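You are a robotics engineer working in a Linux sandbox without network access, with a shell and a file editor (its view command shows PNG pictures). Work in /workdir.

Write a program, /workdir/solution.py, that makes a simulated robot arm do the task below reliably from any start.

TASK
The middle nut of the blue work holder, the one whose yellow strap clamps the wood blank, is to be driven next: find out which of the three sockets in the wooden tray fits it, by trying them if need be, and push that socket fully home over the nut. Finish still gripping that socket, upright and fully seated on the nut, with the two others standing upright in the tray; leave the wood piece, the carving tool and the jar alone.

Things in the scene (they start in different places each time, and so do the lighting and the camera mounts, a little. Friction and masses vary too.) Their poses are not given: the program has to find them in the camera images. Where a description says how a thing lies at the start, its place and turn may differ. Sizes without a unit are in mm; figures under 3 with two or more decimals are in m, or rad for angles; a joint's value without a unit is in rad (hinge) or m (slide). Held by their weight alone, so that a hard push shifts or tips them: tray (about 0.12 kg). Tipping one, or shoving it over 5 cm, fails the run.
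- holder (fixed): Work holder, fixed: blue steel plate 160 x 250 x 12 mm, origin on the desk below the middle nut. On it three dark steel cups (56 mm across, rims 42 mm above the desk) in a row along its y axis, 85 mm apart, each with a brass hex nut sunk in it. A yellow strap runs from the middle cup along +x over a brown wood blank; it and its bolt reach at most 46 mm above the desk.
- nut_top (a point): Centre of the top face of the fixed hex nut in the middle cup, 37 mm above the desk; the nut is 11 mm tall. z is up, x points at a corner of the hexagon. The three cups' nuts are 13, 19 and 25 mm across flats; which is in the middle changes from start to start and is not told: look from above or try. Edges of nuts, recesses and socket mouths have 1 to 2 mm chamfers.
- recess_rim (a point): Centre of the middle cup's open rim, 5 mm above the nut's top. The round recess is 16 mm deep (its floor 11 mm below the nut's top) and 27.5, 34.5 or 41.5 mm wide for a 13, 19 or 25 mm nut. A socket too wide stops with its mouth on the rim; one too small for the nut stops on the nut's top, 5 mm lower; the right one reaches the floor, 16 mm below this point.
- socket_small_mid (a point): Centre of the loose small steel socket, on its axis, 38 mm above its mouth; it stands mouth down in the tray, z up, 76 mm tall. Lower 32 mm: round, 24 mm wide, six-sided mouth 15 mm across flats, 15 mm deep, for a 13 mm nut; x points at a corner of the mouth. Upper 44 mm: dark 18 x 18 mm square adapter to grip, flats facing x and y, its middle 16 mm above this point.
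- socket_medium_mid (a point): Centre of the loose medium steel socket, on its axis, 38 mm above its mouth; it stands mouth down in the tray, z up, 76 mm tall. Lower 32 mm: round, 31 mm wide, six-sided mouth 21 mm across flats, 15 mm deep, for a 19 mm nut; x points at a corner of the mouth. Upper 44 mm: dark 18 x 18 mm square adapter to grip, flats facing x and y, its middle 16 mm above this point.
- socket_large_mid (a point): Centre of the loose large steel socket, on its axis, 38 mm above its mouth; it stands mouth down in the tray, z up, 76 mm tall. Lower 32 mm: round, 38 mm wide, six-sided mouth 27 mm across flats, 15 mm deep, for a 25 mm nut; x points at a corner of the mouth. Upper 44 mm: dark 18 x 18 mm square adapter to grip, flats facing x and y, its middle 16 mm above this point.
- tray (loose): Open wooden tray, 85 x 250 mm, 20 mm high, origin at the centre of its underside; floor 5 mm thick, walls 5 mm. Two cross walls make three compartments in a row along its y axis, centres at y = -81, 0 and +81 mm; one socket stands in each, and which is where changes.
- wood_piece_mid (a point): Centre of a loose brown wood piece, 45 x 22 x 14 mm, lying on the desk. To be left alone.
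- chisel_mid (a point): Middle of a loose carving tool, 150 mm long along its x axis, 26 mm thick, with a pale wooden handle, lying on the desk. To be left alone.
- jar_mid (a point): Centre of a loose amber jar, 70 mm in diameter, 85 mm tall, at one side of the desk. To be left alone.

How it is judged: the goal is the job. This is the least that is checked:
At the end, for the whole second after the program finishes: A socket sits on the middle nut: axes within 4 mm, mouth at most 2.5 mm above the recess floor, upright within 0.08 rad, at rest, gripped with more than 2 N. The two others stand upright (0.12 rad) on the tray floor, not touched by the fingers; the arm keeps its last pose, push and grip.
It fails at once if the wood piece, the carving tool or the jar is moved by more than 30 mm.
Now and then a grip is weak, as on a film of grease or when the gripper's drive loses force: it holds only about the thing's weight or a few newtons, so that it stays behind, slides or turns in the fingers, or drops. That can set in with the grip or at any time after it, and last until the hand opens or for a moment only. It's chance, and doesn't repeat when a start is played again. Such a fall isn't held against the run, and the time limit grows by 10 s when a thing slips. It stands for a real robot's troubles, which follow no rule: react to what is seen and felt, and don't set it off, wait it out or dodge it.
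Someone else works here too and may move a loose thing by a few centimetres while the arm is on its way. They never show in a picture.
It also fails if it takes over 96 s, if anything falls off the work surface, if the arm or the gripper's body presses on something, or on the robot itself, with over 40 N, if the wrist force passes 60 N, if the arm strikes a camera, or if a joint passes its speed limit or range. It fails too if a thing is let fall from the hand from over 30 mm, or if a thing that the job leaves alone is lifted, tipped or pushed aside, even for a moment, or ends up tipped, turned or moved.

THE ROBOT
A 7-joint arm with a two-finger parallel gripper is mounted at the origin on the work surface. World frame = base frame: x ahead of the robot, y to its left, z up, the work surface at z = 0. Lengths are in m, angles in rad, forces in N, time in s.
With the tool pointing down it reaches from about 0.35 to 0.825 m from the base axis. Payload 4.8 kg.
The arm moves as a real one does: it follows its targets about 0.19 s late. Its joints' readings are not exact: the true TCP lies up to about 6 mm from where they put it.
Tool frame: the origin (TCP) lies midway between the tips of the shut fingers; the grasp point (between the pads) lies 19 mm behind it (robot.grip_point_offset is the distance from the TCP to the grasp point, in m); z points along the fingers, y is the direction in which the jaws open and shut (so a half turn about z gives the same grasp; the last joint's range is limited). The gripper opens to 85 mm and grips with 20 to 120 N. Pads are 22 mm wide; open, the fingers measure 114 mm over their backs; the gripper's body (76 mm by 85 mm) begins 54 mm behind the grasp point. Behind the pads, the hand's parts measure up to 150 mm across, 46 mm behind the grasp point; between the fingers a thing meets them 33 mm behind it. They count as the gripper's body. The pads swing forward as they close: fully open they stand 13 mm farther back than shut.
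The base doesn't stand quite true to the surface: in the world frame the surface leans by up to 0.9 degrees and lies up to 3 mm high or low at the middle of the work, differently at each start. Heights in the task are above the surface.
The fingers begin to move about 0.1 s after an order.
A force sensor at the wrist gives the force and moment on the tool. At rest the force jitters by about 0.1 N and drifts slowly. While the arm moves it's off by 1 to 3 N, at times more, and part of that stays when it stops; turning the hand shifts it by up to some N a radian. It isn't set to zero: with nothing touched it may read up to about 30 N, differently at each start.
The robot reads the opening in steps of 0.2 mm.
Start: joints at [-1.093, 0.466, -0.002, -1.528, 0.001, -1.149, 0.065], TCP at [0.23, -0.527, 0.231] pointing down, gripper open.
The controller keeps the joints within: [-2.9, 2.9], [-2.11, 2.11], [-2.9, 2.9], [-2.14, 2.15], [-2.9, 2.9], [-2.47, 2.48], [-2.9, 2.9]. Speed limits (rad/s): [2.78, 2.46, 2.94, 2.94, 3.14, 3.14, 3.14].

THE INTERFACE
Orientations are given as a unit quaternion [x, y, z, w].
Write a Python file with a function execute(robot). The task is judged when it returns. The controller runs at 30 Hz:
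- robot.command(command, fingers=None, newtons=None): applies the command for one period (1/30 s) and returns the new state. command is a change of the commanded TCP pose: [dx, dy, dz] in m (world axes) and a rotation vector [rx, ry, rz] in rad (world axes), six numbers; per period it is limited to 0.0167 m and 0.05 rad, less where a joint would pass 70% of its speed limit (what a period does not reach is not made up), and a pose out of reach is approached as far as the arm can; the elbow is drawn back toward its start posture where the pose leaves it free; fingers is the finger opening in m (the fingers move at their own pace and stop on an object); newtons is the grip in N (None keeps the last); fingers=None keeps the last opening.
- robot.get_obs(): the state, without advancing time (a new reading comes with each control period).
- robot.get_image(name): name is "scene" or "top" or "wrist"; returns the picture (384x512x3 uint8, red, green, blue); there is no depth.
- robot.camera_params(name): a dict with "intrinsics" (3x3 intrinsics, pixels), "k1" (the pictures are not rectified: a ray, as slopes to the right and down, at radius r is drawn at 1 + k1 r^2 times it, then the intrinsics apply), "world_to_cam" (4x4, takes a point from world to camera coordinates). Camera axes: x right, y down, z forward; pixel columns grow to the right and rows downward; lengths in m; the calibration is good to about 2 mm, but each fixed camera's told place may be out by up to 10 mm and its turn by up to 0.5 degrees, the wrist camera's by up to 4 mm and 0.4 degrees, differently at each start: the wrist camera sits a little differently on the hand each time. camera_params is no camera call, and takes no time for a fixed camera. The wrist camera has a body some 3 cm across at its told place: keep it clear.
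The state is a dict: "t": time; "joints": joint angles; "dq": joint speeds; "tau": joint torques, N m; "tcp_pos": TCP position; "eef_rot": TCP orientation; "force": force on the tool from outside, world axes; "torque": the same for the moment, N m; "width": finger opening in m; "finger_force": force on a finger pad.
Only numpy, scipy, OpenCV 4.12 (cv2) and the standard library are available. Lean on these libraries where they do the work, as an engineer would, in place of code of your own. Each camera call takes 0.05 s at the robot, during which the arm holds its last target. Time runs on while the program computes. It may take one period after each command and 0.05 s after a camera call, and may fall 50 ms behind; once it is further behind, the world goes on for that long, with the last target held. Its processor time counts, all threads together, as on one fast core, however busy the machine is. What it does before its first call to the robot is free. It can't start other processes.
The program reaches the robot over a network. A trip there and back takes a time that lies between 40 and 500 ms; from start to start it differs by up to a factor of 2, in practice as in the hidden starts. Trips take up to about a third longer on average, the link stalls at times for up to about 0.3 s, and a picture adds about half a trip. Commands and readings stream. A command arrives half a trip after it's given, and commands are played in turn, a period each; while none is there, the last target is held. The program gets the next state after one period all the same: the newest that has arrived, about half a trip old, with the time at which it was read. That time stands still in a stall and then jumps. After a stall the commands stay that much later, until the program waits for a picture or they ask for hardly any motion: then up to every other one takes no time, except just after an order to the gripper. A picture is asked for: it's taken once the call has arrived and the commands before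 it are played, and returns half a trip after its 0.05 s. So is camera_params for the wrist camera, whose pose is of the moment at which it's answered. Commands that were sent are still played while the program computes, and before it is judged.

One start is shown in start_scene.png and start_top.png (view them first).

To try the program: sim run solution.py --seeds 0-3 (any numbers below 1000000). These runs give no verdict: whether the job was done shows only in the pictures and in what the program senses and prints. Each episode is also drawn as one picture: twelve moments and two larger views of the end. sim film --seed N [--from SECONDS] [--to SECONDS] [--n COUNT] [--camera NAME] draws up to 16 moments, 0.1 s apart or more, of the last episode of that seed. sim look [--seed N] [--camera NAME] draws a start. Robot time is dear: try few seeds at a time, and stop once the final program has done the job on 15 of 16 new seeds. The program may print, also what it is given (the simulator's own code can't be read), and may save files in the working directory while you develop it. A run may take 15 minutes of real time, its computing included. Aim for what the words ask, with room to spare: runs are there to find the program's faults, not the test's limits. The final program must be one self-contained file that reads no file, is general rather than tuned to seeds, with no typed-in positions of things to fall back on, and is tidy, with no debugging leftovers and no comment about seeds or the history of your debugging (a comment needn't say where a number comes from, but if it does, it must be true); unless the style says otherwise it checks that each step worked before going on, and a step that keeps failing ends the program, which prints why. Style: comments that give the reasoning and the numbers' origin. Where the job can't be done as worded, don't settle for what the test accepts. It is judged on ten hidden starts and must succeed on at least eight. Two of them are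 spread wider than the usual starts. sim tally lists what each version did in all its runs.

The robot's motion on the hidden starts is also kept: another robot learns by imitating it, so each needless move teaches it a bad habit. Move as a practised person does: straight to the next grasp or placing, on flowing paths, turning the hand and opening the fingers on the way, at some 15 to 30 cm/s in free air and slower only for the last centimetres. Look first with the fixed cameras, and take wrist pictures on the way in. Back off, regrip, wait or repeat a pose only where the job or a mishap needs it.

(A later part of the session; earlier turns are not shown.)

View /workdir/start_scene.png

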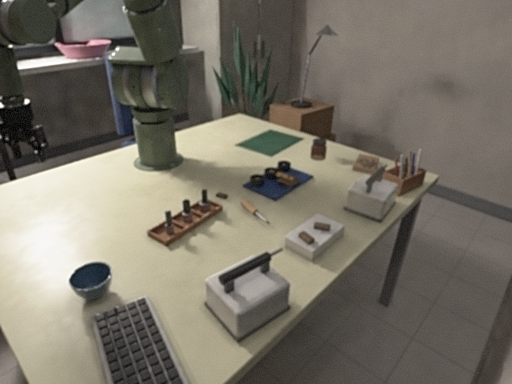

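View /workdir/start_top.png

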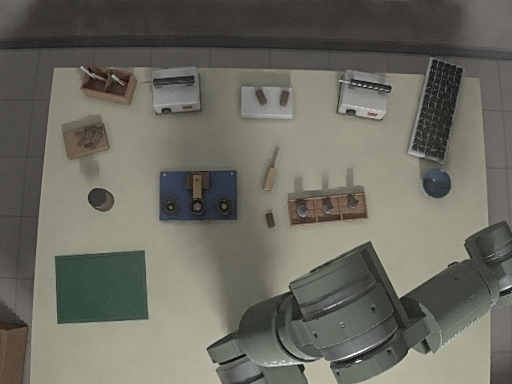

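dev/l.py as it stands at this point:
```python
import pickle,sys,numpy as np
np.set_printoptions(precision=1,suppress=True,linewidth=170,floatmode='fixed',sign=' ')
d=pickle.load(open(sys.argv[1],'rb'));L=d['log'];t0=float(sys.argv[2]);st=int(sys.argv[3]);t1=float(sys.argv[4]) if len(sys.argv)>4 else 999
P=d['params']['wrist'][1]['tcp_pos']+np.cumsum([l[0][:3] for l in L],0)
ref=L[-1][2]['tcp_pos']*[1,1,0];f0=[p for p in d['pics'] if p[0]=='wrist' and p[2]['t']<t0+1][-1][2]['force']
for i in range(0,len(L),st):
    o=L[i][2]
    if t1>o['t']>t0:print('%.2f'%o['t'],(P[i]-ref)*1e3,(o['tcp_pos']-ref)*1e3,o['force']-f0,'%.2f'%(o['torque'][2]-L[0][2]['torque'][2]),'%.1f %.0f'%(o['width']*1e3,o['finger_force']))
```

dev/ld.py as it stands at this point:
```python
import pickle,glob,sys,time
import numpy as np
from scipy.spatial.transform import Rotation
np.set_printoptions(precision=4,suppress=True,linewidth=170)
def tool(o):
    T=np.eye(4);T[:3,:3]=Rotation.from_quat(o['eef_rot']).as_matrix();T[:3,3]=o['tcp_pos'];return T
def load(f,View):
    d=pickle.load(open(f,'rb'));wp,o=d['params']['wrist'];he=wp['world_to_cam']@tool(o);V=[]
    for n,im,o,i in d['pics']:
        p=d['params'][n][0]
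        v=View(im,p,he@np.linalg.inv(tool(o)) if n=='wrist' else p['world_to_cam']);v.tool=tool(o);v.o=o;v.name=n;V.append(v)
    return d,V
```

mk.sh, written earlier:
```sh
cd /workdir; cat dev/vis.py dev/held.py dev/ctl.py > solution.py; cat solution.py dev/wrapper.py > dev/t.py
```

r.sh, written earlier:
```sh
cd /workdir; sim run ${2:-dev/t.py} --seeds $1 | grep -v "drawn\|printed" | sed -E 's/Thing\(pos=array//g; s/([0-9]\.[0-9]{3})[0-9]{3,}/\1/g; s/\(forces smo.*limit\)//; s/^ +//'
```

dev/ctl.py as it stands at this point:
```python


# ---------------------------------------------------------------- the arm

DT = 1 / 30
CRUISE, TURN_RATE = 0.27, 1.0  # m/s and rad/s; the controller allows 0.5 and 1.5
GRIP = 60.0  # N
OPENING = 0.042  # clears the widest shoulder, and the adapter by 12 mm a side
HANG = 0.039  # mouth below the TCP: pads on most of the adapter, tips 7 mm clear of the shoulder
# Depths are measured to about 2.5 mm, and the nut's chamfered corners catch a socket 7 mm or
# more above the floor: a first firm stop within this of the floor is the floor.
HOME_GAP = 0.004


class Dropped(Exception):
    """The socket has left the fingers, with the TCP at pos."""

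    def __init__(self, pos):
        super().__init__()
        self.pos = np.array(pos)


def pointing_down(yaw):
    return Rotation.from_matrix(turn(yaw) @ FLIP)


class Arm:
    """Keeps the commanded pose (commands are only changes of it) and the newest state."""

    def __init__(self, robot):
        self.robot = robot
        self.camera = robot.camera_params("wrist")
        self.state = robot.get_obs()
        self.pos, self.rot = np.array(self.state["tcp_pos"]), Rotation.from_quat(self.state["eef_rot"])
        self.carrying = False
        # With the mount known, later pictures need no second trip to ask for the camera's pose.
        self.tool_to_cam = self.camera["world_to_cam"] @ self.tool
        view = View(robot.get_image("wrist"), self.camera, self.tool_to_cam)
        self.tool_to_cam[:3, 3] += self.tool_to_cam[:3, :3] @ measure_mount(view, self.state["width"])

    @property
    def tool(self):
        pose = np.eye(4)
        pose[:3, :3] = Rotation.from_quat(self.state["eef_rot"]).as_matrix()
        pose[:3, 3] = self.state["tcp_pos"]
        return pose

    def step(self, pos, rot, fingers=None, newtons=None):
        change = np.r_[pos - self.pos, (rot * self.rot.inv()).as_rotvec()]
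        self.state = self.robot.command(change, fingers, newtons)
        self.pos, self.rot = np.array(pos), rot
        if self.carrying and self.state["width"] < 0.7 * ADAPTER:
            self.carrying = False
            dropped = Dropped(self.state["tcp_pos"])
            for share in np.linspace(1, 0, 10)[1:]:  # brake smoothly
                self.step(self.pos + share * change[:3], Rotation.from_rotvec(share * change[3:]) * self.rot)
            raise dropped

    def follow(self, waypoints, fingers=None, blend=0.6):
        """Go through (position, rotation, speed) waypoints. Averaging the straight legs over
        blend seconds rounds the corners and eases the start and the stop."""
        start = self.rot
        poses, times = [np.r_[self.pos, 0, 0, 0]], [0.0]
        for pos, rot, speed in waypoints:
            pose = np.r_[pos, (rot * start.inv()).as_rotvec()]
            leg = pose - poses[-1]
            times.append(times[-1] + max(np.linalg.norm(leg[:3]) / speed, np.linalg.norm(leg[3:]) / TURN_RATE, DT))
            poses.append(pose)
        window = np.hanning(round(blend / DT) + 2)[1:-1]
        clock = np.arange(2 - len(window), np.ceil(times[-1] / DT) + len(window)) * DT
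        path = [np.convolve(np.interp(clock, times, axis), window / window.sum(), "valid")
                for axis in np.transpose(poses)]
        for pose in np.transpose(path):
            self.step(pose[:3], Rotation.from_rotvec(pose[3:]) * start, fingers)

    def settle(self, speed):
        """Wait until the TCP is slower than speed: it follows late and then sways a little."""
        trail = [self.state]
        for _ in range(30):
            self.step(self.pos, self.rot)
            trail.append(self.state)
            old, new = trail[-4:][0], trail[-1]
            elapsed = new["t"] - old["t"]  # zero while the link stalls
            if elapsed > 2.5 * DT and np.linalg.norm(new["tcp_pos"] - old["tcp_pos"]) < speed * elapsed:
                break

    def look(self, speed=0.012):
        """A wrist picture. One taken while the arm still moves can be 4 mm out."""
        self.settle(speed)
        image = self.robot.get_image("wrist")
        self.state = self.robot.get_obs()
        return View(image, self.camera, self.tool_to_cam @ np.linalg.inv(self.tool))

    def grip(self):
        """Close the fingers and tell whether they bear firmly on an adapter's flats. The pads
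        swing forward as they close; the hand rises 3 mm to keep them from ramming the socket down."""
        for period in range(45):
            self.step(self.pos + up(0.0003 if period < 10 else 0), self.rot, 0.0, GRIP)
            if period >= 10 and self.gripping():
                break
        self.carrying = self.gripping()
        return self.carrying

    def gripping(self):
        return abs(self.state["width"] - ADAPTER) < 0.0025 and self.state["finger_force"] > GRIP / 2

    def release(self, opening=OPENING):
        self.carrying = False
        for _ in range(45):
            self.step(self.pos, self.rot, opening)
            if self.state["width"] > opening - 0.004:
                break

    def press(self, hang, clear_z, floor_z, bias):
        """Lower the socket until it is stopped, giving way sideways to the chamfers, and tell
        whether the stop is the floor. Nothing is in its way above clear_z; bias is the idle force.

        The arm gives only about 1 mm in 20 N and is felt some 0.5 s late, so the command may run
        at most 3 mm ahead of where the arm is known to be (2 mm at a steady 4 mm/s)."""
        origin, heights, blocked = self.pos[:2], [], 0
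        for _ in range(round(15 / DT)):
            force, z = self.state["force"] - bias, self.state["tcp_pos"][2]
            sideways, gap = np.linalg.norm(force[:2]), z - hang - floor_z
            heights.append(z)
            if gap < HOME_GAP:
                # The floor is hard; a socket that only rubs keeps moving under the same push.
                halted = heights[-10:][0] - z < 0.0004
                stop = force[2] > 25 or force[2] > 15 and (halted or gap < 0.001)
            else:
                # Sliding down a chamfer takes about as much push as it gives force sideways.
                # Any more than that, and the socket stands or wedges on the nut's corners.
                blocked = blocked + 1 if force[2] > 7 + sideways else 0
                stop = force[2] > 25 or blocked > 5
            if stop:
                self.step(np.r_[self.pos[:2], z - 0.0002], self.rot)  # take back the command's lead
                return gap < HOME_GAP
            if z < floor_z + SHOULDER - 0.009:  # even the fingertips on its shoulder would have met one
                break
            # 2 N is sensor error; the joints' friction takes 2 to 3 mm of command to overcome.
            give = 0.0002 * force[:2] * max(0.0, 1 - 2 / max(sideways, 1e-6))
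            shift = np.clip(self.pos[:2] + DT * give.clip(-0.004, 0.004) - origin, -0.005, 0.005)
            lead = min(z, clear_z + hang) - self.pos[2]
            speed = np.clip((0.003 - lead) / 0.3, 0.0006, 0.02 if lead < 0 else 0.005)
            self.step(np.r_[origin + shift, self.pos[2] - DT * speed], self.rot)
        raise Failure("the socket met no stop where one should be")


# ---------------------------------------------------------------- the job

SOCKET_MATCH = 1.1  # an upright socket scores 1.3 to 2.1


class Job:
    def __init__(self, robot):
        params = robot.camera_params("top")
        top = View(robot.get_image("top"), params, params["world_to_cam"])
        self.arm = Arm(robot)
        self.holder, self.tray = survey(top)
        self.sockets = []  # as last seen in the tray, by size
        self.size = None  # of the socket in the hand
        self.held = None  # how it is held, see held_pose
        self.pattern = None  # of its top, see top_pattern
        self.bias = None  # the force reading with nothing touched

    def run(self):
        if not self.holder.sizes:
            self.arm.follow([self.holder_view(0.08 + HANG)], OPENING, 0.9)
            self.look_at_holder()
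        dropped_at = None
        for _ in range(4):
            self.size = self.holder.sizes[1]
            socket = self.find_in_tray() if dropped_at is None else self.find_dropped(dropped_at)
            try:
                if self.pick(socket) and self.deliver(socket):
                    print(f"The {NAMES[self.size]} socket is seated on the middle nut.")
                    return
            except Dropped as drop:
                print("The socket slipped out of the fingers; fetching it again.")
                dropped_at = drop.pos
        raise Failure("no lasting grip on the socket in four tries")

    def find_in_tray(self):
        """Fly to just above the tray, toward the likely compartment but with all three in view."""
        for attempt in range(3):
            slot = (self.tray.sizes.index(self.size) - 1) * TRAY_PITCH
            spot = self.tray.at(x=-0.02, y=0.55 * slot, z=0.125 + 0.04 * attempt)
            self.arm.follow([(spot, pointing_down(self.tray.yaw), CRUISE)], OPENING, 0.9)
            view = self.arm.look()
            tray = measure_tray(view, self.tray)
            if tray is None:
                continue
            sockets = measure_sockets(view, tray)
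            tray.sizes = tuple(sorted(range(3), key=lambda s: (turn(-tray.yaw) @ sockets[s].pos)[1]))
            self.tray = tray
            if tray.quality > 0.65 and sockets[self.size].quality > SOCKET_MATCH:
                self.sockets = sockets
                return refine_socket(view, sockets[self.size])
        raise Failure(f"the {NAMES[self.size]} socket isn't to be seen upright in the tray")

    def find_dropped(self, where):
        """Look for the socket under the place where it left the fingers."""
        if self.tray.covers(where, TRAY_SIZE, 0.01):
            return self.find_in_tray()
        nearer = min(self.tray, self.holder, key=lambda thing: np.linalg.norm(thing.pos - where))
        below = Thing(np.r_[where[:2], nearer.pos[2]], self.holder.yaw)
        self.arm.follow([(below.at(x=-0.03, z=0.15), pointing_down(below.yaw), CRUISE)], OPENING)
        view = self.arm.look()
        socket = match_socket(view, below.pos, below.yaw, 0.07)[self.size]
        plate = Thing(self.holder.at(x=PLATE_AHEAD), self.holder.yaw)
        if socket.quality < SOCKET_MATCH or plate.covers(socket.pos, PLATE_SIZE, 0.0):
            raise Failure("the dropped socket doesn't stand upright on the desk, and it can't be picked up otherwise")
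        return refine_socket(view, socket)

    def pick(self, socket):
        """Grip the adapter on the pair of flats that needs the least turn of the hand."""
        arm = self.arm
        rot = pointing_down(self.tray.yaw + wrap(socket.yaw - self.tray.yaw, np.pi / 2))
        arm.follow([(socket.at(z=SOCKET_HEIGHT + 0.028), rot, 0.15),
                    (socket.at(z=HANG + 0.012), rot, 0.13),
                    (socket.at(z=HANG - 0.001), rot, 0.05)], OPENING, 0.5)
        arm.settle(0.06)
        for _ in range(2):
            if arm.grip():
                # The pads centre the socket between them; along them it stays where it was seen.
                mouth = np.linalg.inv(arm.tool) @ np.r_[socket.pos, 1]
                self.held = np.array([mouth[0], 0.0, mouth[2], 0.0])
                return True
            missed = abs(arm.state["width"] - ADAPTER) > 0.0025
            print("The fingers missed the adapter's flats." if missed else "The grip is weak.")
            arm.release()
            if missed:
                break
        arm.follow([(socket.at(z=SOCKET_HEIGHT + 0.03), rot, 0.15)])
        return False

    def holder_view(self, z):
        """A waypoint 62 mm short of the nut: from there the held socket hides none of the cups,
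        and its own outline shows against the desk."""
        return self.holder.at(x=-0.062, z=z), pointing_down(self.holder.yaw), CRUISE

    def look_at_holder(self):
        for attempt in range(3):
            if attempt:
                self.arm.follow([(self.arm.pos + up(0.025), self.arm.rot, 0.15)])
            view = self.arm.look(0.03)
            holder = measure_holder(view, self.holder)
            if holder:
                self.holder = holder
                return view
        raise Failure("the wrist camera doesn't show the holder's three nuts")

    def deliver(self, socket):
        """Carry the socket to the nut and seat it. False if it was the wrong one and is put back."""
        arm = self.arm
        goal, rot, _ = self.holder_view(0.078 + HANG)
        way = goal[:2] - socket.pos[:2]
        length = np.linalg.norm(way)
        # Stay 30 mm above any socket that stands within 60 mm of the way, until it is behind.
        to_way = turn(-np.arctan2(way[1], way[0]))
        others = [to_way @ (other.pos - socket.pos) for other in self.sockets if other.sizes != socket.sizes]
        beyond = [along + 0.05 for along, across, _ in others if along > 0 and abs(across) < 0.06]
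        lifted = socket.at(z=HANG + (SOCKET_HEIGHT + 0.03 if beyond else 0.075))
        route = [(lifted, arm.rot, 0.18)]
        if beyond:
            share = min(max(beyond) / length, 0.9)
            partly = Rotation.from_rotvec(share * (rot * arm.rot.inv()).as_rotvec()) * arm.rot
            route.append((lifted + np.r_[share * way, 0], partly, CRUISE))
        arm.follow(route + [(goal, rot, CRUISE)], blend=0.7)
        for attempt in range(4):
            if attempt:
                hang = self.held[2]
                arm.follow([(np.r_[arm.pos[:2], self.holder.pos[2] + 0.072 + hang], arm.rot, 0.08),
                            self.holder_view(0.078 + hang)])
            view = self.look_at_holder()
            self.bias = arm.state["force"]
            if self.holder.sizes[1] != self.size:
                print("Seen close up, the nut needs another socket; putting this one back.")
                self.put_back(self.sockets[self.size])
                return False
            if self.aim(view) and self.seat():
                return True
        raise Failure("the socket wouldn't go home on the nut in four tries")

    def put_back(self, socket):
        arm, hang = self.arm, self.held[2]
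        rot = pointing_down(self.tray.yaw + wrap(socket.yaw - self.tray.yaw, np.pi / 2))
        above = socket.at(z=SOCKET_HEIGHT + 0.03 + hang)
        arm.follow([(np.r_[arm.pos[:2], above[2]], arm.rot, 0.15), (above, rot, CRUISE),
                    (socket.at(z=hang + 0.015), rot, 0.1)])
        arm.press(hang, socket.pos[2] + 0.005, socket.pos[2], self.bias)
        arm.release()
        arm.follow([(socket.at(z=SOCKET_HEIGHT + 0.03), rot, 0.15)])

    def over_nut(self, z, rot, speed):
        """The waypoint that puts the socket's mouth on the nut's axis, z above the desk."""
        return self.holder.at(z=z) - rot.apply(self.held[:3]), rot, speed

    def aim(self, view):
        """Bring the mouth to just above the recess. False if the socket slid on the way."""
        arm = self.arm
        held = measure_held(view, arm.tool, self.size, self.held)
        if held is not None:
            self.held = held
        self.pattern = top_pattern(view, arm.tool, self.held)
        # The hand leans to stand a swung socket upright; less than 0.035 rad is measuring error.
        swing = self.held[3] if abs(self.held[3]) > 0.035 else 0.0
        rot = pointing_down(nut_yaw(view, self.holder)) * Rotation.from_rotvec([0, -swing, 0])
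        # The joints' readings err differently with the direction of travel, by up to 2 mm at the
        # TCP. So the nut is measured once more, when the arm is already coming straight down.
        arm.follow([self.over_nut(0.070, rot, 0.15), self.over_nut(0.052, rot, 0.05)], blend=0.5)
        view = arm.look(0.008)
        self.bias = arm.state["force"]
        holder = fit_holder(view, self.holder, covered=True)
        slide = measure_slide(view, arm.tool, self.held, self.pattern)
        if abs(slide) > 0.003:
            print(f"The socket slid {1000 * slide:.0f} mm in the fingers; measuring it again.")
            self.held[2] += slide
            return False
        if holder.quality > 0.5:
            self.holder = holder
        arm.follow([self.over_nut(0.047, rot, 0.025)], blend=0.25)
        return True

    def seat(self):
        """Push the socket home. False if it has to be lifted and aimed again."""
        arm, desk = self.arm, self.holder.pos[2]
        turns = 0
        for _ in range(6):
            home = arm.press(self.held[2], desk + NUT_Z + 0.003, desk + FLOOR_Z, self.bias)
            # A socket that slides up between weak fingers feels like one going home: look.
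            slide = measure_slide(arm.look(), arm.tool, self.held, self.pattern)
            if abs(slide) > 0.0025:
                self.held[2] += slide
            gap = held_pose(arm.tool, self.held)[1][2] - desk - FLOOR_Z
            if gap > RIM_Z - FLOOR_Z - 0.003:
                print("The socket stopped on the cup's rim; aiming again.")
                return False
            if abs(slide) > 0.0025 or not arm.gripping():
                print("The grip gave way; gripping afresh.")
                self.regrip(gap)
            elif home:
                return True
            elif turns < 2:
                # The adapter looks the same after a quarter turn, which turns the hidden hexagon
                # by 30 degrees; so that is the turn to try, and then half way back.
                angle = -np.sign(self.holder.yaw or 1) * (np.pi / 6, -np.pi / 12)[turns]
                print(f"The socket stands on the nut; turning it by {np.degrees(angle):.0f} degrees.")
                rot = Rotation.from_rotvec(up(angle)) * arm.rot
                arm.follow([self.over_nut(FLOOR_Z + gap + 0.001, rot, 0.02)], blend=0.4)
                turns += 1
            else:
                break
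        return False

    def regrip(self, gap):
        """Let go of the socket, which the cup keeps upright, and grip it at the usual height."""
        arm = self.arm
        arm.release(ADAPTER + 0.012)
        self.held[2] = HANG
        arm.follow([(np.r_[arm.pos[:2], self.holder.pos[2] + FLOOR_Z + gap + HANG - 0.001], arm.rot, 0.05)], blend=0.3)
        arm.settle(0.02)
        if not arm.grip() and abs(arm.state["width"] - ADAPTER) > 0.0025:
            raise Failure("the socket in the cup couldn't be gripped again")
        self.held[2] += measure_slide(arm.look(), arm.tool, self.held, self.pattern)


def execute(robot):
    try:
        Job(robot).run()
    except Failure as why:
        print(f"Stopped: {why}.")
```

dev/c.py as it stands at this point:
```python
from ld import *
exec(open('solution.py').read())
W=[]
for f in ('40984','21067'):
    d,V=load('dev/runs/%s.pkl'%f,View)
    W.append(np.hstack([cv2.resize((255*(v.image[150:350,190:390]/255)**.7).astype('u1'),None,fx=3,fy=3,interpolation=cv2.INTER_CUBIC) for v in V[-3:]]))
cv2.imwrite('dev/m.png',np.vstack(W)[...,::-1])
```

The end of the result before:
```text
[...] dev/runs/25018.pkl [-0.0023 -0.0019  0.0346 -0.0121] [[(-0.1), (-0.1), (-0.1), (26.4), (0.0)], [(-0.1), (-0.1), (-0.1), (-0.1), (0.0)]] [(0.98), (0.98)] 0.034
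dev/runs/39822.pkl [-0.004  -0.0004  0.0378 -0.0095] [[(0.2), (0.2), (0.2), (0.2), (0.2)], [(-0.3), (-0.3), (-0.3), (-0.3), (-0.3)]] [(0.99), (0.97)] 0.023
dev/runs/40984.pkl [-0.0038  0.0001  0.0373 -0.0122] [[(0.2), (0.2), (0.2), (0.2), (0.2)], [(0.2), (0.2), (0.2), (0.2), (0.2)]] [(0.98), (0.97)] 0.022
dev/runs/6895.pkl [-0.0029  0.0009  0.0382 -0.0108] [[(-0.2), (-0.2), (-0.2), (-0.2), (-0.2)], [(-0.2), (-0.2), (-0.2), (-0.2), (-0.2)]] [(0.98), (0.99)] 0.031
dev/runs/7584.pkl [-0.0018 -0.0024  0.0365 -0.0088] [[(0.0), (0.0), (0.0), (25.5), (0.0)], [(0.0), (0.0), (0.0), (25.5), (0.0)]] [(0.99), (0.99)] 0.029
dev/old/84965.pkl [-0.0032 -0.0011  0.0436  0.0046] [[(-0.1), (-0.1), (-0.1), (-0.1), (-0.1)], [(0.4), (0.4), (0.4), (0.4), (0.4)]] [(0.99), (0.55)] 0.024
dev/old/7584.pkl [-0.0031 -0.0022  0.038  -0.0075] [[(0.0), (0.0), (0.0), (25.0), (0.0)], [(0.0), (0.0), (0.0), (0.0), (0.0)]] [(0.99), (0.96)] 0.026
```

```bash
cd /workdir; python3 - <<'E'
s=open('dev/ctl.py').read()
s=s.replace('''            if self.aim(view) and self.seat():
                return True
        raise Failure("the socket wouldn't go home on the nut in four tries")''','''            self.aim(view)
            if self.seat():
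                return True
            if arm.state["t"] > LAST_TRY:
                break
        raise Failure("the socket wouldn't go home on the nut")''')
s=s.replace("SOCKET_MATCH = 1.1 ","LAST_TRY = 72.0  # s; another try at the nut can take 20 of the 96 s allowed\nSOCKET_MATCH = 1.1 ")
s=s.replace(" False if the socket slid on the way.","")
a=s.index("        slide = measure_slide(view, arm.tool");b=s.index("    def seat")
s=s[:a]+'''        if holder.quality > 0.5:
            self.holder = holder
        self.track_slide(view)
        pos, _, speed = self.over_nut(0.047, rot, 0.025)
        arm.follow([(np.r_[pos[:2], min(pos[2], arm.pos[2])], rot, speed)], blend=0.25)

    def track_slide(self, view):
        """Update how far the socket hangs out of the fingers; True if that has changed."""
        slide = measure_slide(view, self.arm.tool, self.held, self.pattern)
        if abs(slide) < 0.002:
            return False
        print(f"The socket slid {1000 * slide:.0f} mm in the fingers.")
        self.held[2] += slide
        return True

'''+s[b:]
s=s.replace('''            slide = measure_slide(arm.look(), arm.tool, self.held, self.pattern)
            if abs(slide) > 0.0025:
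                self.held[2] += slide
            gap''','''            slid = self.track_slide(arm.look())
            gap''')
s=s.replace('''            if abs(slide) > 0.0025 or not arm.gripping():''','''            if slid or gap < -0.006 or not arm.gripping():  # below the floor, too, it must have slid''')
s=s.replace("self.regrip(gap)","self.regrip(max(gap, 0.0))")
s=s.replace("self.held[2] += measure_slide(arm.look(), arm.tool, self.held, self.pattern)","self.track_slide(arm.look())")
open('dev/ctl.py','w').write(s)
E
sh dev/mk.sh
cat > dev/inj_drop.py <<'E'
_lh = Job.look_at_holder
_st = dict(n=0)
def _l(self):
    v = _lh(self)
    if not _st['n']:
        _st['n'] = 1
        for i in range(12): self.arm.step(self.arm.pos, self.arm.rot, 0.021)
        for i in range(30): self.arm.step(self.arm.pos, self.arm.rot, 0.0)
    return v
Job.look_at_holder = _l
E
cat > dev/inj_slide.py <<'E'
_cmd = _Proxy.command
_st = dict(n=0)
def _c(s, c, f=None, n=None):
    o = s.r.get_obs()
    if len(s.pics) == 5 and not _st['n'] and o['tcp_pos'][2] < 0.077: _st['n'] = 1
    if _st['n'] == 1:
        if f: _st['n'] = 2
        else: f = 0.019
    return _cmd(s, c, f, n)
_Proxy.command = _c
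E
for k in hex drop slide; do cat dev/t.py dev/inj_$k.py > dev/t_$k.py; done
sh dev/r.sh 11,14 dev/t_hex.py; sh dev/r.sh 10,16 dev/t_drop.py; sh dev/r.sh 13,15 dev/t_slide.py
```

```text
seed 11: ran (29.19 s, 0.58 s of it while the program computed)
peaks : {'wrist_N': 31.66, 'joint_speed': 0.3}
[0.0] survey (([0.5573, 0.2162, 0.    ]), yaw=-0.281, sizes=(0, 2, 1), quality=0.853), ([ 0.5 , -0.25,  0.  ]), yaw=-0.209, sizes=(1, 0, 2), quality=0.849))
[3.7] measure_tray ([ 0.5158, -0.2455, -0.0052]), yaw=-0.219, sizes=(), quality=0.916)
[3.7] refine_socket ([ 0.5343, -0.1667, -0.0002]), yaw=0.326, sizes=(2,), quality=2.049)
[7.0] pick [-0.0003  0.      0.0391  0.    ] rel yaw -0.23
[9.9] fit_holder ([ 0.5692,  0.2192, -0.0053]), yaw=-0.280, sizes=(0, 2, 1), quality=0.900)
[9.9] measure_held [ 0.0005  0.0003  0.0371 -0.0143]
[12.0] fit_holder ([ 0.5697,  0.219 , -0.0054]), yaw=-0.281, sizes=(0, 2, 1), quality=0.830)
[12.0] measure_slide -0.000
[15.7] press gap 7.4 [ 0.5  1.9 12.2] False
[15.8] measure_slide -0.000
The socket stands on the nut; turning it by 30 degrees.
[23.6] press gap -4.8 [-0.4 -1.2 20.7] True
[23.7] measure_slide -0.004
The socket slid -5 mm in the fingers.
The grip gave way; gripping afresh.
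[25.3] measure_slide 0.001
[27.4] press gap -0.0 [-2.4 -0.6 20.6] True
[27.5] measure_slide 0.001
The large socket is seated on the middle nut.
/workdir/dev/runs/40984.pkl
seed 14: ran (32.79 s, 0.65 s of it while the program computed)
peaks : {'wrist_N': 29.98, 'joint_speed': 0.43}
[0.0] survey (([ 0.5003, -0.2215,  0.    ]), yaw=0.227, sizes=(0, 2, 1), quality=0.791), ([0.6206, 0.156 , 0.    ]), yaw=0.150, sizes=(0, 2, 1), quality=0.853))
[4.9] measure_tray ([ 0.6229,  0.1539, -0.004 ]), yaw=0.132, sizes=(), quality=0.90625)
[4.9] refine_socket ([0.6162, 0.1577, 0.0009]), yaw=0.404, sizes=(2,), quality=1.646)
[8.4] pick [-0.0005  0.      0.0384  0.    ] rel yaw -0.51
[11.5] fit_holder ([ 0.4985, -0.225 , -0.0039]), yaw=0.218, sizes=(0, 2, 1), quality=0.884)
[11.5] measure_held [0.0017 0.0002 0.0387 0.0033]
[13.4] fit_holder ([ 0.5019, -0.2253, -0.0006]), yaw=0.219, sizes=(0, 2, 1), quality=0.911)
[13.4] measure_slide -0.000
[17.5] press gap 5.3 [-3.9  1.5 19. ] False
[17.6] measure_slide -0.000
The socket stands on the nut; turning it by -30 degrees.
[19.6] press gap 5.5 [-15.6  -2.7  17. ] False
[19.7] measure_slide -0.000
The socket stands on the nut; turning it by 15 degrees.
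[21.3] press gap 5.7 [-14.5  -1.4  25.3] False
[21.4] measure_slide -0.000
[23.3] fit_holder ([ 0.501 , -0.2249, -0.0014]), yaw=0.223, sizes=(0, 2, 1), quality=0.870)
[23.3] measure_held [ 0.0003  0.0005  0.0401 -0.0004]
[25.3] fit_holder ([ 0.5012, -0.2265, -0.0005]), yaw=0.219, sizes=(0, 2, 1), quality=0.897)
[25.3] measure_slide -7.841e-05
[31.0] press gap 0.9 [-4.3  5.4 20.9] True
[31.1] measure_slide -7.841e-05
The large socket is seated on the middle nut.
/workdir/dev/runs/39822.pkl
2 run
seed 10: ran (14.95 s, 0.62 s of it while the program computed)
peaks : {'wrist_N': 5.17, 'joint_speed': 0.25}
[0.0] survey (([0.5113, 0.3003, 0.    ]), yaw=-0.221, sizes=(1, 2, 0), quality=0.871), ([ 0.61, -0.17,  0.  ]), yaw=0.210, sizes=(1, 2, 0), quality=0.862))
[4.2] measure_tray ([ 0.6127, -0.1652, -0.0054]), yaw=0.213, sizes=(), quality=0.96875)
[4.2] refine_socket ([ 0.6099, -0.1668, -0.0004]), yaw=0.333, sizes=(2,), quality=1.935)
[6.7] pick [0.0024 0.     0.0386 0.    ] rel yaw 0.12
[10.2] fit_holder ([0.5082, 0.2997, 0.0001]), yaw=-0.205, sizes=(1, 2, 0), quality=0.833)
The socket slipped out of the fingers; fetching it again.
Stopped: the dropped socket doesn't stand upright on the desk, and it can't be picked up otherwise.
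/workdir/dev/runs/17756.pkl
seed 16: ran (27.6 s, 0.73 s of it while the program computed)
peaks : {'wrist_N': 23.99, 'joint_speed': 0.22}
[0.0] survey (([ 0.4499, -0.3314,  0.    ]), yaw=-0.089, sizes=(1, 0, 2), quality=1.012), ([0.4906, 0.166 , 0.    ]), yaw=0.210, sizes=(0, 2, 1), quality=0.890))
[4.9] measure_tray ([ 0.4925,  0.1805, -0.002 ]), yaw=0.212, sizes=(), quality=0.895)
[4.9] refine_socket ([0.5024, 0.1037, 0.003 ]), yaw=-0.033, sizes=(0,), quality=1.407)
[7.5] pick [0.0012 0.     0.0394 0.    ] rel yaw -0.25
[10.6] fit_holder ([ 0.4575, -0.3171,  0.0032]), yaw=-0.087, sizes=(1, 0, 2), quality=0.930)
The socket slipped out of the fingers; fetching it again.
[13.3] refine_socket ([ 0.3897, -0.3265,  0.0032]), yaw=0.071, sizes=(0,), quality=1.612)
[16.0] pick [-0.0013  0.      0.0399  0.    ] rel yaw -0.14
[17.4] fit_holder ([ 0.4578, -0.3159,  0.0032]), yaw=-0.091, sizes=(1, 0, 2), quality=0.865)
[17.4] measure_held [-0.0014  0.      0.0402 -0.0225]
[19.6] fit_holder ([ 0.4557, -0.3156,  0.0022]), yaw=-0.091, sizes=(1, 0, 2), quality=0.898)
[19.6] measure_slide -0.000
[25.7] press gap 0.3 [ 1.2  3.8 16.1] True
[25.8] measure_slide -0.000
The small socket is seated on the middle nut.
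/workdir/dev/runs/25018.pkl
2 run
seed 13: ran (37.1 s, 0.5 s of it while the program computed)
peaks : {'wrist_N': 25.09, 'joint_speed': 0.21}
[0.0] survey (([ 0.4843, -0.3156,  0.    ]), yaw=-0.138, sizes=(2, 0, 1), quality=0.884), ([0.6088, 0.1662, 0.    ]), yaw=-0.299, sizes=(1, 0, 2), quality=0.815))
[4.9] measure_tray ([ 0.5923,  0.1635, -0.0039]), yaw=-0.295, sizes=(), quality=0.979)
[4.9] refine_socket ([0.5844, 0.1602, 0.0011]), yaw=-0.338, sizes=(0,), quality=1.650)
[7.5] pick [0.002 0.    0.038 0.   ] rel yaw -0.04
[11.0] fit_holder ([ 0.4759, -0.3185, -0.0029]), yaw=-0.137, sizes=(2, 0, 1), quality=0.888)
[11.0] measure_held [0.0014 0.0004 0.0391 0.0008]
[12.9] fit_holder ([ 0.475 , -0.318 , -0.0031]), yaw=-0.138, sizes=(2, 0, 1), quality=0.901)
[12.9] measure_slide -0.000
[20.2] press gap -6.8 [-1.9  2.3 17.4] True
[20.3] measure_slide -0.005
The socket slid -5 mm in the fingers.
The grip gave way; gripping afresh.
[21.9] measure_slide 0.002
The socket slid 3 mm in the fingers.
[35.4] press gap -3.3 [-11.4   2.9  15. ] True
[35.5] measure_slide 3.469e-18
The small socket is seated on the middle nut.
/workdir/dev/runs/6895.pkl
seed 15: ran (27.38 s, 0.49 s of it while the program computed)
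peaks : {'wrist_N': 22.74, 'joint_speed': 0.24}
[0.0] survey (([0.6144, 0.3666, 0.    ]), yaw=-0.269, sizes=(2, 1, 0), quality=0.605), ([ 0.6166, -0.2554,  0.    ]), yaw=-0.089, sizes=(1, 2, 0), quality=0.865))
[3.7] measure_tray ([ 0.6223, -0.2563, -0.0091]), yaw=-0.089, sizes=(), quality=0.90625)
[3.7] refine_socket ([ 0.6119, -0.3362, -0.0041]), yaw=0.249, sizes=(1,), quality=1.785)
[6.3] pick [0.0013 0.     0.0392 0.    ] rel yaw 0.34
[10.5] fit_holder ([ 0.614 ,  0.363 , -0.0019]), yaw=-0.271, sizes=(2, 1, 0), quality=0.884)
[10.5] measure_held [ 0.0022 -0.0001  0.0442 -0.005 ]
[12.5] fit_holder ([ 0.6141,  0.3628, -0.0013]), yaw=-0.265, sizes=(2, 1, 0), quality=0.777)
[12.5] measure_slide -0.000
[21.3] press gap -11.7 [-1.9 -4.  17.3] True
[21.4] measure_slide -0.009
The socket slid -9 mm in the fingers.
The grip gave way; gripping afresh.
[23.0] measure_slide 0.002
The socket slid 3 mm in the fingers.
[25.6] press gap -4.0 [-10.9  -3.7  16.7] True
[25.7] measure_slide 3.469e-18
The medium socket is seated on the middle nut.
/workdir/dev/runs/59101.pkl
2 run
```

```bash
cd /workdir; python3 dev/l.py dev/runs/39822.pkl 15 5 22; echo; python3 dev/l.py dev/runs/39822.pkl 28 5;  echo; python3 dev/l.py dev/runs/6895.pkl 19.5 9; echo; python3 dev/l.py dev/runs/40984.pkl 14.5 8;  cat > dev/c.py <<'E'
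from ld import *
exec(open('solution.py').read())
W=[]
for f,i in (('17756',-1),('25018',-4)):
    d,V=load('dev/runs/%s.pkl'%f,View);W.append(cv2.resize(V[i].image.astype('u1'),None,fx=1.5,fy=1.5))
cv2.imwrite('dev/m.png',np.hstack(W)[...,::-1])
E
python3 dev/c.py
```

View /workdir/dev/m.png

```text
15.12 [-0.8  0.4 75.4] [-0.9  0.0 77.4] [ 0.6 -0.0 -0.0] -0.17 17.6 59
15.29 [-0.8  0.4 74.8] [-1.2  0.2 76.6] [ 0.2  0.3 -0.0] -0.16 17.6 59
15.46 [-0.8  0.4 74.2] [-0.4 -0.2 76.3] [ 0.2  0.3  0.2] -0.16 17.6 59
15.62 [-0.8  0.4 73.7] [-0.5 -0.1 75.6] [ 0.1  0.2  0.1] -0.16 17.6 59
15.79 [-0.8  0.4 73.0] [-0.9  0.0 74.8] [ 0.2  0.1 -0.0] -0.17 17.6 59
15.96 [-0.8  0.4 72.3] [-1.1  0.1 74.1] [ 0.1  0.3  0.1] -0.15 17.6 59
16.12 [-0.8  0.4 71.8] [-0.3 -0.2 73.9] [ 0.1  0.0  0.0] -0.16 17.6 59
16.29 [-0.8  0.4 71.2] [-0.4 -0.2 73.2] [ 0.2  0.3 -0.1] -0.16 17.6 59
16.46 [-0.8  0.4 70.6] [-0.6 -0.1 72.5] [ 0.2  0.1 -0.1] -0.16 17.6 59
16.62 [-0.8  0.4 70.0] [-0.8 -0.0 71.9] [ 0.3  0.4  0.0] -0.16 17.6 59
16.79 [-0.8  0.4 69.4] [-0.9  0.0 71.2] [ 0.2  0.3  0.0] -0.16 17.6 59
16.95 [-0.8  0.4 68.7] [-1.1  0.0 70.5] [-0.2 -0.6  1.6] -0.17 17.6 59
17.12 [-0.8  0.4 68.1] [-0.8 -0.2 70.2] [-3.1  0.4  4.7] -0.17 17.6 59
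17.29 [-0.9  0.4 67.6] [-0.7 -0.3 69.7] [-3.9  1.0 12.9] -0.17 17.6 60
17.46 [-0.9  0.4 69.3] [-0.7 -0.4 69.4] [-3.9  1.5 19.0] -0.17 17.6 61
17.90 [-0.9  0.4 69.3] [-1.0 -0.2 68.7] [-3.7 -2.1 -1.9] -0.16 17.6 59
18.07 [-0.9  0.5 69.3] [-0.8 -0.2 68.8] [-6.5 -1.3 -5.6] -0.14 17.6 59
18.23 [-0.8  0.7 69.4] [-0.9 -0.2 69.0] [-5.9 -1.8 -6.0] -0.12 17.6 59
18.39 [-0.7  1.0 69.6] [ 0.8 -0.7 70.8] [-10.0   1.7   8.1] -0.15 17.6 59
18.57 [-0.7  1.2 69.7] [ 1.0 -0.8 71.2] [-8.8  1.7  7.8] -0.14 17.6 60
18.73 [-0.7  1.2 69.7] [ 0.9 -0.6 70.7] [-8.8  0.4  8.5] -0.16 17.6 60
18.90 [-0.9  1.2 68.8] [ 0.9 -0.5 70.3] [-8.6 -0.5  7.8] -0.15 17.6 60
19.06 [-1.1  1.2 68.1] [ 0.9 -0.3 70.2] [-8.6  0.2  6.8] -0.14 17.6 60
19.23 [-1.4  1.2 67.7] [ 0.9 -0.3 70.2] [-8.8  0.1  6.5] -0.13 17.6 60
19.40 [-1.7  1.2 67.4] [  1.4   0.6  69.9] [-18.8  -7.0  16.8] -0.19 17.6 62
19.57 [-2.1  1.0 69.5] [  1.8   0.5  69.6] [-15.6  -2.7  17.0] -0.25 17.4 59
20.01 [-2.1  1.0 69.5] [  2.1   0.4  69.4] [-15.0  -4.5   9.0] -0.17 17.4 58
20.18 [-1.8  1.0 69.6] [  2.2   0.4  69.6] [-14.8  -4.1   7.7] -0.17 17.3 58
20.34 [-1.1  0.9 70.0] [  2.2   0.4  69.5] [-14.9  -3.1  12.5] -0.25 17.3 58
20.50 [-0.8  0.8 70.2] [  2.1   0.6  69.5] [-14.9  -3.4  13.9] -0.29 17.3 58
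20.67 [-1.1  0.7 69.5] [  2.1   0.8  70.1] [-13.1  -5.6   9.4] -0.26 17.3 58
20.84 [-1.5  0.6 68.7] [  2.3   0.6  70.7] [-13.8  -4.5   9.2] -0.26 17.3 59
21.01 [-1.9  0.5 68.2] [  2.4   0.4  70.4] [-14.8  -2.4  18.5] -0.26 17.3 60
21.18 [-2.3  0.4 67.8] [  2.4   0.3  70.1] [-14.7  -1.6  23.0] -0.23 17.3 60
21.34 [-2.6  0.4 69.7] [  2.2   0.2  69.8] [-14.5  -1.4  25.3] -0.24 17.3 61
21.78 [-2.6  0.4 69.7] [  1.9   0.1  69.8] [-15.8  -2.0  11.5] -0.23 17.3 59
21.95 [-2.6  0.4 71.7] [  1.9   0.2  69.9] [-15.8  -1.9  11.1] -0.23 17.3 59

28.09 [-0.2 -0.2 73.7] [-0.0 -0.6 75.6] [ 0.1 -0.1  0.1] -0.16 17.3 59
28.26 [-0.2 -0.2 73.1] [ 0.1 -0.7 75.1] [ 0.3  0.2  0.4] -0.15 17.3 59
28.43 [-0.2 -0.2 72.5] [ 0.1 -0.7 74.5] [ 0.2  0.1  0.3] -0.17 17.3 59
28.59 [-0.2 -0.2 71.9] [ 0.2 -0.7 73.9] [ 0.3 -0.0  0.2] -0.16 17.3 59
28.76 [-0.2 -0.2 71.4] [-0.1 -0.6 73.2] [ 0.3  0.1  0.0] -0.17 17.3 59
28.93 [-0.2 -0.2 70.6] [-0.7 -0.4 72.4] [ 0.3  0.1 -0.1] -0.17 17.3 59
29.09 [-0.2 -0.2 70.0] [-0.6 -0.5 71.8] [ 0.2  0.2  0.1] -0.16 17.3 59
29.26 [-0.2 -0.2 69.3] [-0.5 -0.5 71.2] [ 0.3  0.2  0.7] -0.17 17.3 59
29.42 [-0.2 -0.2 68.7] [-0.3 -0.4 70.6] [ 0.8  1.5  2.3] -0.16 17.3 59
29.59 [-0.2 -0.2 68.1] [-0.2 -0.3 70.0] [ 0.2  3.7  7.1] -0.15 17.3 60
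29.76 [-0.2 -0.1 67.5] [-0.1 -0.3 69.6] [-0.5  5.3 14.6] -0.17 17.3 60
29.93 [-0.3  0.0 67.0] [ 0.0 -0.3 69.3] [-1.2  6.0 18.8] -0.16 17.3 61
30.09 [-0.3  0.2 66.6] [-0.0 -0.2 68.7] [-2.7  5.2 -0.3] -0.16 17.3 59
30.26 [-0.3  0.3 66.0] [-0.0 -0.1 67.9] [-2.6  6.0 11.5] -0.15 17.3 60
30.42 [-0.4  0.4 65.5] [-0.0 -0.1 67.7] [-3.9  6.7 12.7] -0.14 17.3 60
30.58 [-0.5  0.6 65.1] [ 0.1 -0.1 67.4] [-4.8  7.3 13.9] -0.14 17.3 61
30.76 [-0.7  0.8 64.7] [ 0.2 -0.1 67.0] [-6.3  6.8 17.4] -0.15 17.3 61
30.93 [-0.8  1.0 64.3] [ 0.0 -0.1 66.6] [-4.3  5.4 18.7] -0.16 17.3 61
31.09 [-0.9  1.0 66.3] [  0.0   0.0  66.4] [-4.6  4.9 19.0] -0.14 17.3 61

19.57 [  0.6   0.0  55.1] [ 0.8 -0.2 57.0] [ 0.1 -0.4  1.6] -0.50 19.0 0
19.87 [  0.6   0.0  54.0] [ 0.5 -0.6 55.9] [-0.1 -0.2  1.5] -0.50 19.0 0
20.17 [  0.6   0.0  55.1] [ 0.6 -0.7 55.3] [-1.9  2.3 17.4] -0.50 19.0 8
20.73 [  0.6   0.0  55.1] [ 0.7 -0.8 55.1] [-2.8  3.7 25.9] -0.49 19.0 12
21.03 [  0.6   0.0  58.3] [ 0.7 -0.7 55.0] [ 0.1 -0.0  1.1] -0.50 29.9 0
21.33 [  0.6   0.0  60.9] [-0.5 -0.0 55.2] [ 0.3  0.3  0.7] -0.51 29.9 0
21.51 [  0.6   0.0  63.6] [-1.0  0.4 58.4] [ 0.1 -0.2  0.8] -0.51 29.9 0
22.33 [  0.6   0.0  63.5] [-0.9  0.1 63.6] [ 2.1 -1.5 -0.9] -0.51 17.3 61
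22.63 [  0.6   0.0  62.1] [-0.3 -0.0 64.1] [-2.7 -1.4 -0.8] -0.50 17.3 61
22.93 [ 0.5 -0.1 61.5] [-0.1  0.2 64.1] [-3.9 -3.2 -0.8] -0.50 17.3 61
23.07 [ 0.3 -0.1 61.3] [-0.1  0.1 64.1] [-4.7 -1.8 -1.0] -0.51 17.3 61
23.53 [ 0.1 -0.2 61.1] [  0.0   0.1  64.1] [-6.4 -1.1 -0.4] -0.52 17.3 61
23.71 [-0.3 -0.2 60.9] [ 0.1 -0.0 64.1] [-7.4 -0.4 -0.2] -0.52 17.3 61
24.13 [-0.6 -0.2 60.7] [  0.1   0.0  64.1] [-7.6 -0.3 -0.3] -0.53 17.3 61
24.43 [-0.9 -0.1 60.5] [ 0.1 -0.3 64.1] [-7.1  3.2 -1.0] -0.52 17.3 61
24.73 [-1.4  0.1 60.4] [ 0.3 -0.4 64.1] [-9.2  4.7 -0.6] -0.52 17.3 61
25.03 [-1.9  0.3 60.2] [ 0.4 -0.4 64.1] [-11.1   6.0  -0.6] -0.52 17.3 61
25.33 [-2.4  0.7 60.0] [ 0.4 -0.7 64.1] [-10.9  10.2  -1.0] -0.51 17.3 61
25.63 [-3.0  1.3 59.8] [ 0.5 -0.8 64.1] [-12.9  11.3  -0.5] -0.52 17.3 61
25.93 [-3.7  1.9 59.6] [ 0.3 -0.8 63.8] [-11.4  10.2   3.9] -0.51 17.3 61
26.23 [-4.2  2.4 59.5] [ 0.1 -0.6 63.3] [-8.7  8.0  2.7] -0.51 17.3 61
26.53 [-4.4  2.7 59.3] [-0.1 -0.5 62.9] [-6.4  6.2  2.0] -0.51 17.3 61
26.83 [-4.4  3.0 59.1] [-0.2 -0.4 62.7] [-6.1  4.8  2.0] -0.51 17.3 61
27.13 [-4.4  3.2 58.9] [-0.2 -0.3 62.6] [-5.9  4.2  1.9] -0.50 17.3 61
27.43 [-4.4  3.3 58.7] [-0.2 -0.3 62.6] [-6.0  3.5  1.7] -0.50 17.3 61
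27.73 [-4.4  3.5 58.6] [-0.2 -0.2 62.5] [-6.3  3.2  1.9] -0.50 17.3 61
28.03 [-4.4  3.6 58.4] [-0.2 -0.2 62.5] [-6.3  2.8  1.8] -0.52 17.3 61
28.33 [-4.4  3.7 58.2] [-0.2 -0.1 62.4] [-6.4  2.4  1.7] -0.51 17.3 61
28.63 [-4.4  3.8 58.0] [-0.2 -0.1 62.3] [-6.8  2.4  2.0] -0.51 17.3 61
28.93 [-4.4  3.9 57.8] [-0.1 -0.1 62.3] [-6.8  2.0  2.0] -0.51 17.3 61
29.23 [-4.4  4.0 57.7] [-0.1 -0.1 62.3] [-7.1  2.0  2.0] -0.51 17.3 61
29.53 [-4.4  4.1 57.5] [-0.1 -0.0 62.2] [-7.4  1.8  1.8] -0.51 17.3 61
29.83 [-4.4  4.2 57.3] [-0.1 -0.0 62.2] [-7.6  1.7  1.7] -0.51 17.3 61
30.13 [-4.4  4.3 57.1] [-0.1 -0.0 62.1] [-7.6  1.4  2.0] -0.51 17.3 61
30.43 [-4.4  4.3 56.9] [-0.1 -0.0 62.1] [-7.8  1.5  2.2] -0.52 17.3 61
30.73 [-4.4  4.4 56.8] [-0.1 -0.0 62.0] [-8.1  1.5  2.2] -0.51 17.3 61
31.03 [-4.4  4.5 56.6] [-0.1 -0.0 62.0] [-8.3  1.5  2.2] -0.52 17.3 61
31.33 [-4.4  4.5 56.4] [-0.1 -0.0 61.9] [-8.5  1.4  2.1] -0.52 17.3 61
31.63 [-4.4  4.6 56.2] [-0.1  0.0 61.9] [-8.6  1.4  2.2] -0.52 17.3 61
31.93 [-4.4  4.6 56.0] [-0.1  0.0 61.9] [-9.0  1.3  2.3] -0.51 17.3 61
32.23 [-4.4  4.7 55.9] [-0.0  0.0 61.8] [-9.1  1.2  2.5] -0.52 17.3 61
32.52 [-4.4  4.8 55.7] [-0.0  0.0 61.8] [-9.4  1.2  2.7] -0.53 17.3 61
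32.83 [-4.4  4.8 55.5] [-0.0  0.0 61.7] [-9.3  1.1  2.7] -0.52 17.3 61
33.13 [-4.4  4.9 55.3] [-0.0  0.0 61.7] [-9.8  1.3  2.7] -0.53 17.3 61
33.43 [-4.4  4.9 55.1] [  0.0   0.0  61.7] [-10.1   1.2   2.8] -0.52 17.3 61
33.73 [-4.4  5.0 55.0] [  0.0   0.1  61.6] [-10.4   1.2   2.8] -0.53 17.3 61
34.03 [-4.4  5.0 54.8] [  0.0   0.1  61.6] [-10.5   1.1   3.0] -0.53 17.3 61
34.33 [-4.4  5.0 54.6] [  0.0   0.1  61.5] [-10.7   1.2   2.9] -0.53 17.3 61
34.63 [-4.4  5.0 54.4] [  0.0   0.1  61.5] [-11.0   1.5   3.3] -0.53 17.3 61
34.93 [-4.4  5.0 54.2] [-0.0  0.0 61.2] [-10.6   2.3  14.8] -0.53 17.3 63
35.23 [-4.4  5.0 54.1] [  0.0   0.0  61.2] [-11.3   2.9  14.9] -0.52 17.3 63

14.69 [-0.1 -1.5 66.1] [-0.1 -2.0 67.9] [-0.1  0.4  0.2] 0.09 17.3 59
14.97 [-0.1 -1.5 65.0] [ 0.0 -1.9 67.0] [ 0.2  0.2  0.2] 0.10 17.3 59
15.23 [-0.1 -1.5 64.2] [ 0.3 -1.7 66.2] [-0.4  0.6  1.0] 0.09 17.3 59
15.50 [-0.1 -1.5 63.4] [ 0.3 -1.7 65.5] [-0.5  1.7  9.8] 0.09 17.3 60
15.77 [-0.1 -1.5 65.0] [ 0.4 -1.8 64.8] [  0.7   1.8  12.2] 0.08 17.3 60
16.33 [-0.1 -1.5 65.2] [ 0.8 -1.6 64.9] [-1.1 -0.7  3.7] 0.09 17.3 59
16.60 [-0.2 -1.7 65.6] [-0.1 -0.5 64.6] [-2.2 -7.9  9.3] 0.06 17.3 60
16.87 [-0.2 -1.8 65.8] [  2.1   1.1  65.6] [ 1.4 -4.9  2.4] 0.10 17.3 59
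17.12 [-0.2 -1.8 65.0] [  1.2   1.3  66.5] [ 1.4 -2.3 -0.5] 0.12 17.3 59
17.39 [-0.2 -1.8 63.9] [-0.2  0.1 65.4] [ 0.0  0.0 -0.2] 0.13 17.3 59
17.67 [-0.2 -1.8 62.9] [ 1.4 -3.5 65.5] [-2.4 13.8  0.9] 0.08 17.3 59
17.93 [-0.3 -1.3 62.7] [ 0.6 -3.5 65.7] [-1.0 10.1 -0.7] 0.11 17.3 59
18.19 [-0.3 -0.9 62.5] [-0.6 -3.8 65.9] [-0.8  9.7 -0.3] 0.13 17.3 59
18.47 [-0.3 -0.5 62.3] [-2.2 -4.1 65.3] [-0.8 10.1  4.1] 0.15 17.3 60
18.73 [-0.4 -0.1 62.1] [-2.4 -4.1 64.9] [-2.7  7.7  6.0] 0.13 17.3 60
18.99 [-0.5  0.2 62.0] [-2.2 -3.8 64.8] [-2.5  6.5  6.8] 0.14 17.3 60
19.27 [-0.6  0.4 61.8] [-2.2 -3.7 64.6] [-1.3  6.1  4.4] 0.14 17.3 60
19.53 [-0.6  0.6 61.6] [-2.3 -3.6 64.4] [-1.2  5.5  4.6] 0.14 17.3 60
19.79 [-0.7  0.8 61.5] [-2.2 -3.3 64.3] [-1.6  3.1  1.8] 0.14 17.3 59
20.07 [-0.7  0.8 60.8] [-0.5 -1.0 62.1] [-1.1 -0.4  0.1] 0.13 17.3 59
20.33 [-0.7  0.8 59.6] [-0.4 -0.3 61.6] [-0.3 -2.7 -0.4] 0.12 17.3 59
20.60 [-0.7  0.7 58.9] [-0.8  0.1 60.8] [ 0.1 -2.4  0.6] 0.12 17.3 59
20.87 [-0.7  0.7 57.8] [-1.2 -0.0 59.7] [ 1.6 -1.3  0.4] 0.12 17.3 59
21.13 [-0.7  0.7 56.9] [-1.1  0.0 58.8] [-0.6 -2.3  0.7] 0.13 17.3 59
21.40 [-0.7  0.7 55.8] [-0.7  0.1 57.8] [-0.3 -3.1  0.4] 0.12 17.3 59
21.66 [-0.7  0.6 55.1] [-0.1  0.3 57.3] [ 0.6 -1.8 12.1] 0.12 17.3 61
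21.93 [-0.7  0.6 54.4] [  0.1   0.4  56.8] [-1.8 -3.0 11.3] 0.13 17.3 61
22.20 [-0.7  0.6 53.8] [  0.3   0.4  56.1] [-0.7 -2.3 12.4] 0.13 17.3 61
22.47 [-0.7  0.6 53.2] [  0.2   0.3  55.5] [ 1.0 -1.7 12.1] 0.13 17.3 61
22.73 [-0.7  0.6 52.6] [  0.1   0.3  54.8] [ 1.5 -1.5 11.9] 0.13 17.3 61
23.00 [-0.7  0.6 51.9] [  0.2   0.3  54.3] [-0.7 -2.2 12.0] 0.14 17.3 61
23.26 [-0.7  0.5 51.4] [  0.3   0.4  53.7] [-0.5 -2.6 12.1] 0.14 17.3 61
23.53 [-0.7  0.5 50.8] [  0.4   0.4  53.1] [ 0.4 -1.8 12.4] 0.13 17.3 61
24.09 [-0.7  0.5 52.8] [  0.5   0.4  53.0] [-0.4 -3.3  6.8] 0.15 17.3 65
24.36 [-0.7  0.5 52.8] [  0.3   0.7  52.9] [-0.2  0.2  2.8] 0.12 26.8 0
24.62 [-0.7  0.5 57.8] [-0.6  0.9 52.9] [-0.2  0.3  3.0] 0.13 29.9 0
24.89 [-0.7  0.5 58.9] [-1.3 -0.5 53.9] [-0.1  0.3  2.8] 0.13 29.9 0
25.16 [-0.7  0.5 61.3] [-0.7  0.1 58.7] [ 0.2  0.2  2.9] 0.13 26.5 0
25.72 [-0.7  0.5 61.1] [-0.5  0.1 62.2] [-0.1  0.2  0.2] 0.13 17.3 60
25.98 [-0.7  0.5 60.0] [-0.5  0.1 62.2] [-0.2 -0.1 -0.0] 0.14 17.3 60
26.25 [-0.7  0.5 59.5] [-0.5  0.1 62.2] [-0.3 -0.3  0.0] 0.13 17.3 60
26.52 [-0.7  0.5 59.3] [-0.6  0.1 62.3] [ 0.2  0.1  0.1] 0.12 17.3 60
26.78 [-0.7  0.5 59.2] [-0.4  0.1 61.7] [-0.3 -0.9  0.0] 0.14 17.3 60
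27.05 [-0.7  0.5 58.2] [-0.6  0.1 59.8] [ 0.9 -0.9  0.2] 0.13 17.3 60
27.31 [-0.7  0.5 57.3] [-0.2  0.0 59.7] [-1.3  0.5  7.9] 0.13 17.3 61
```

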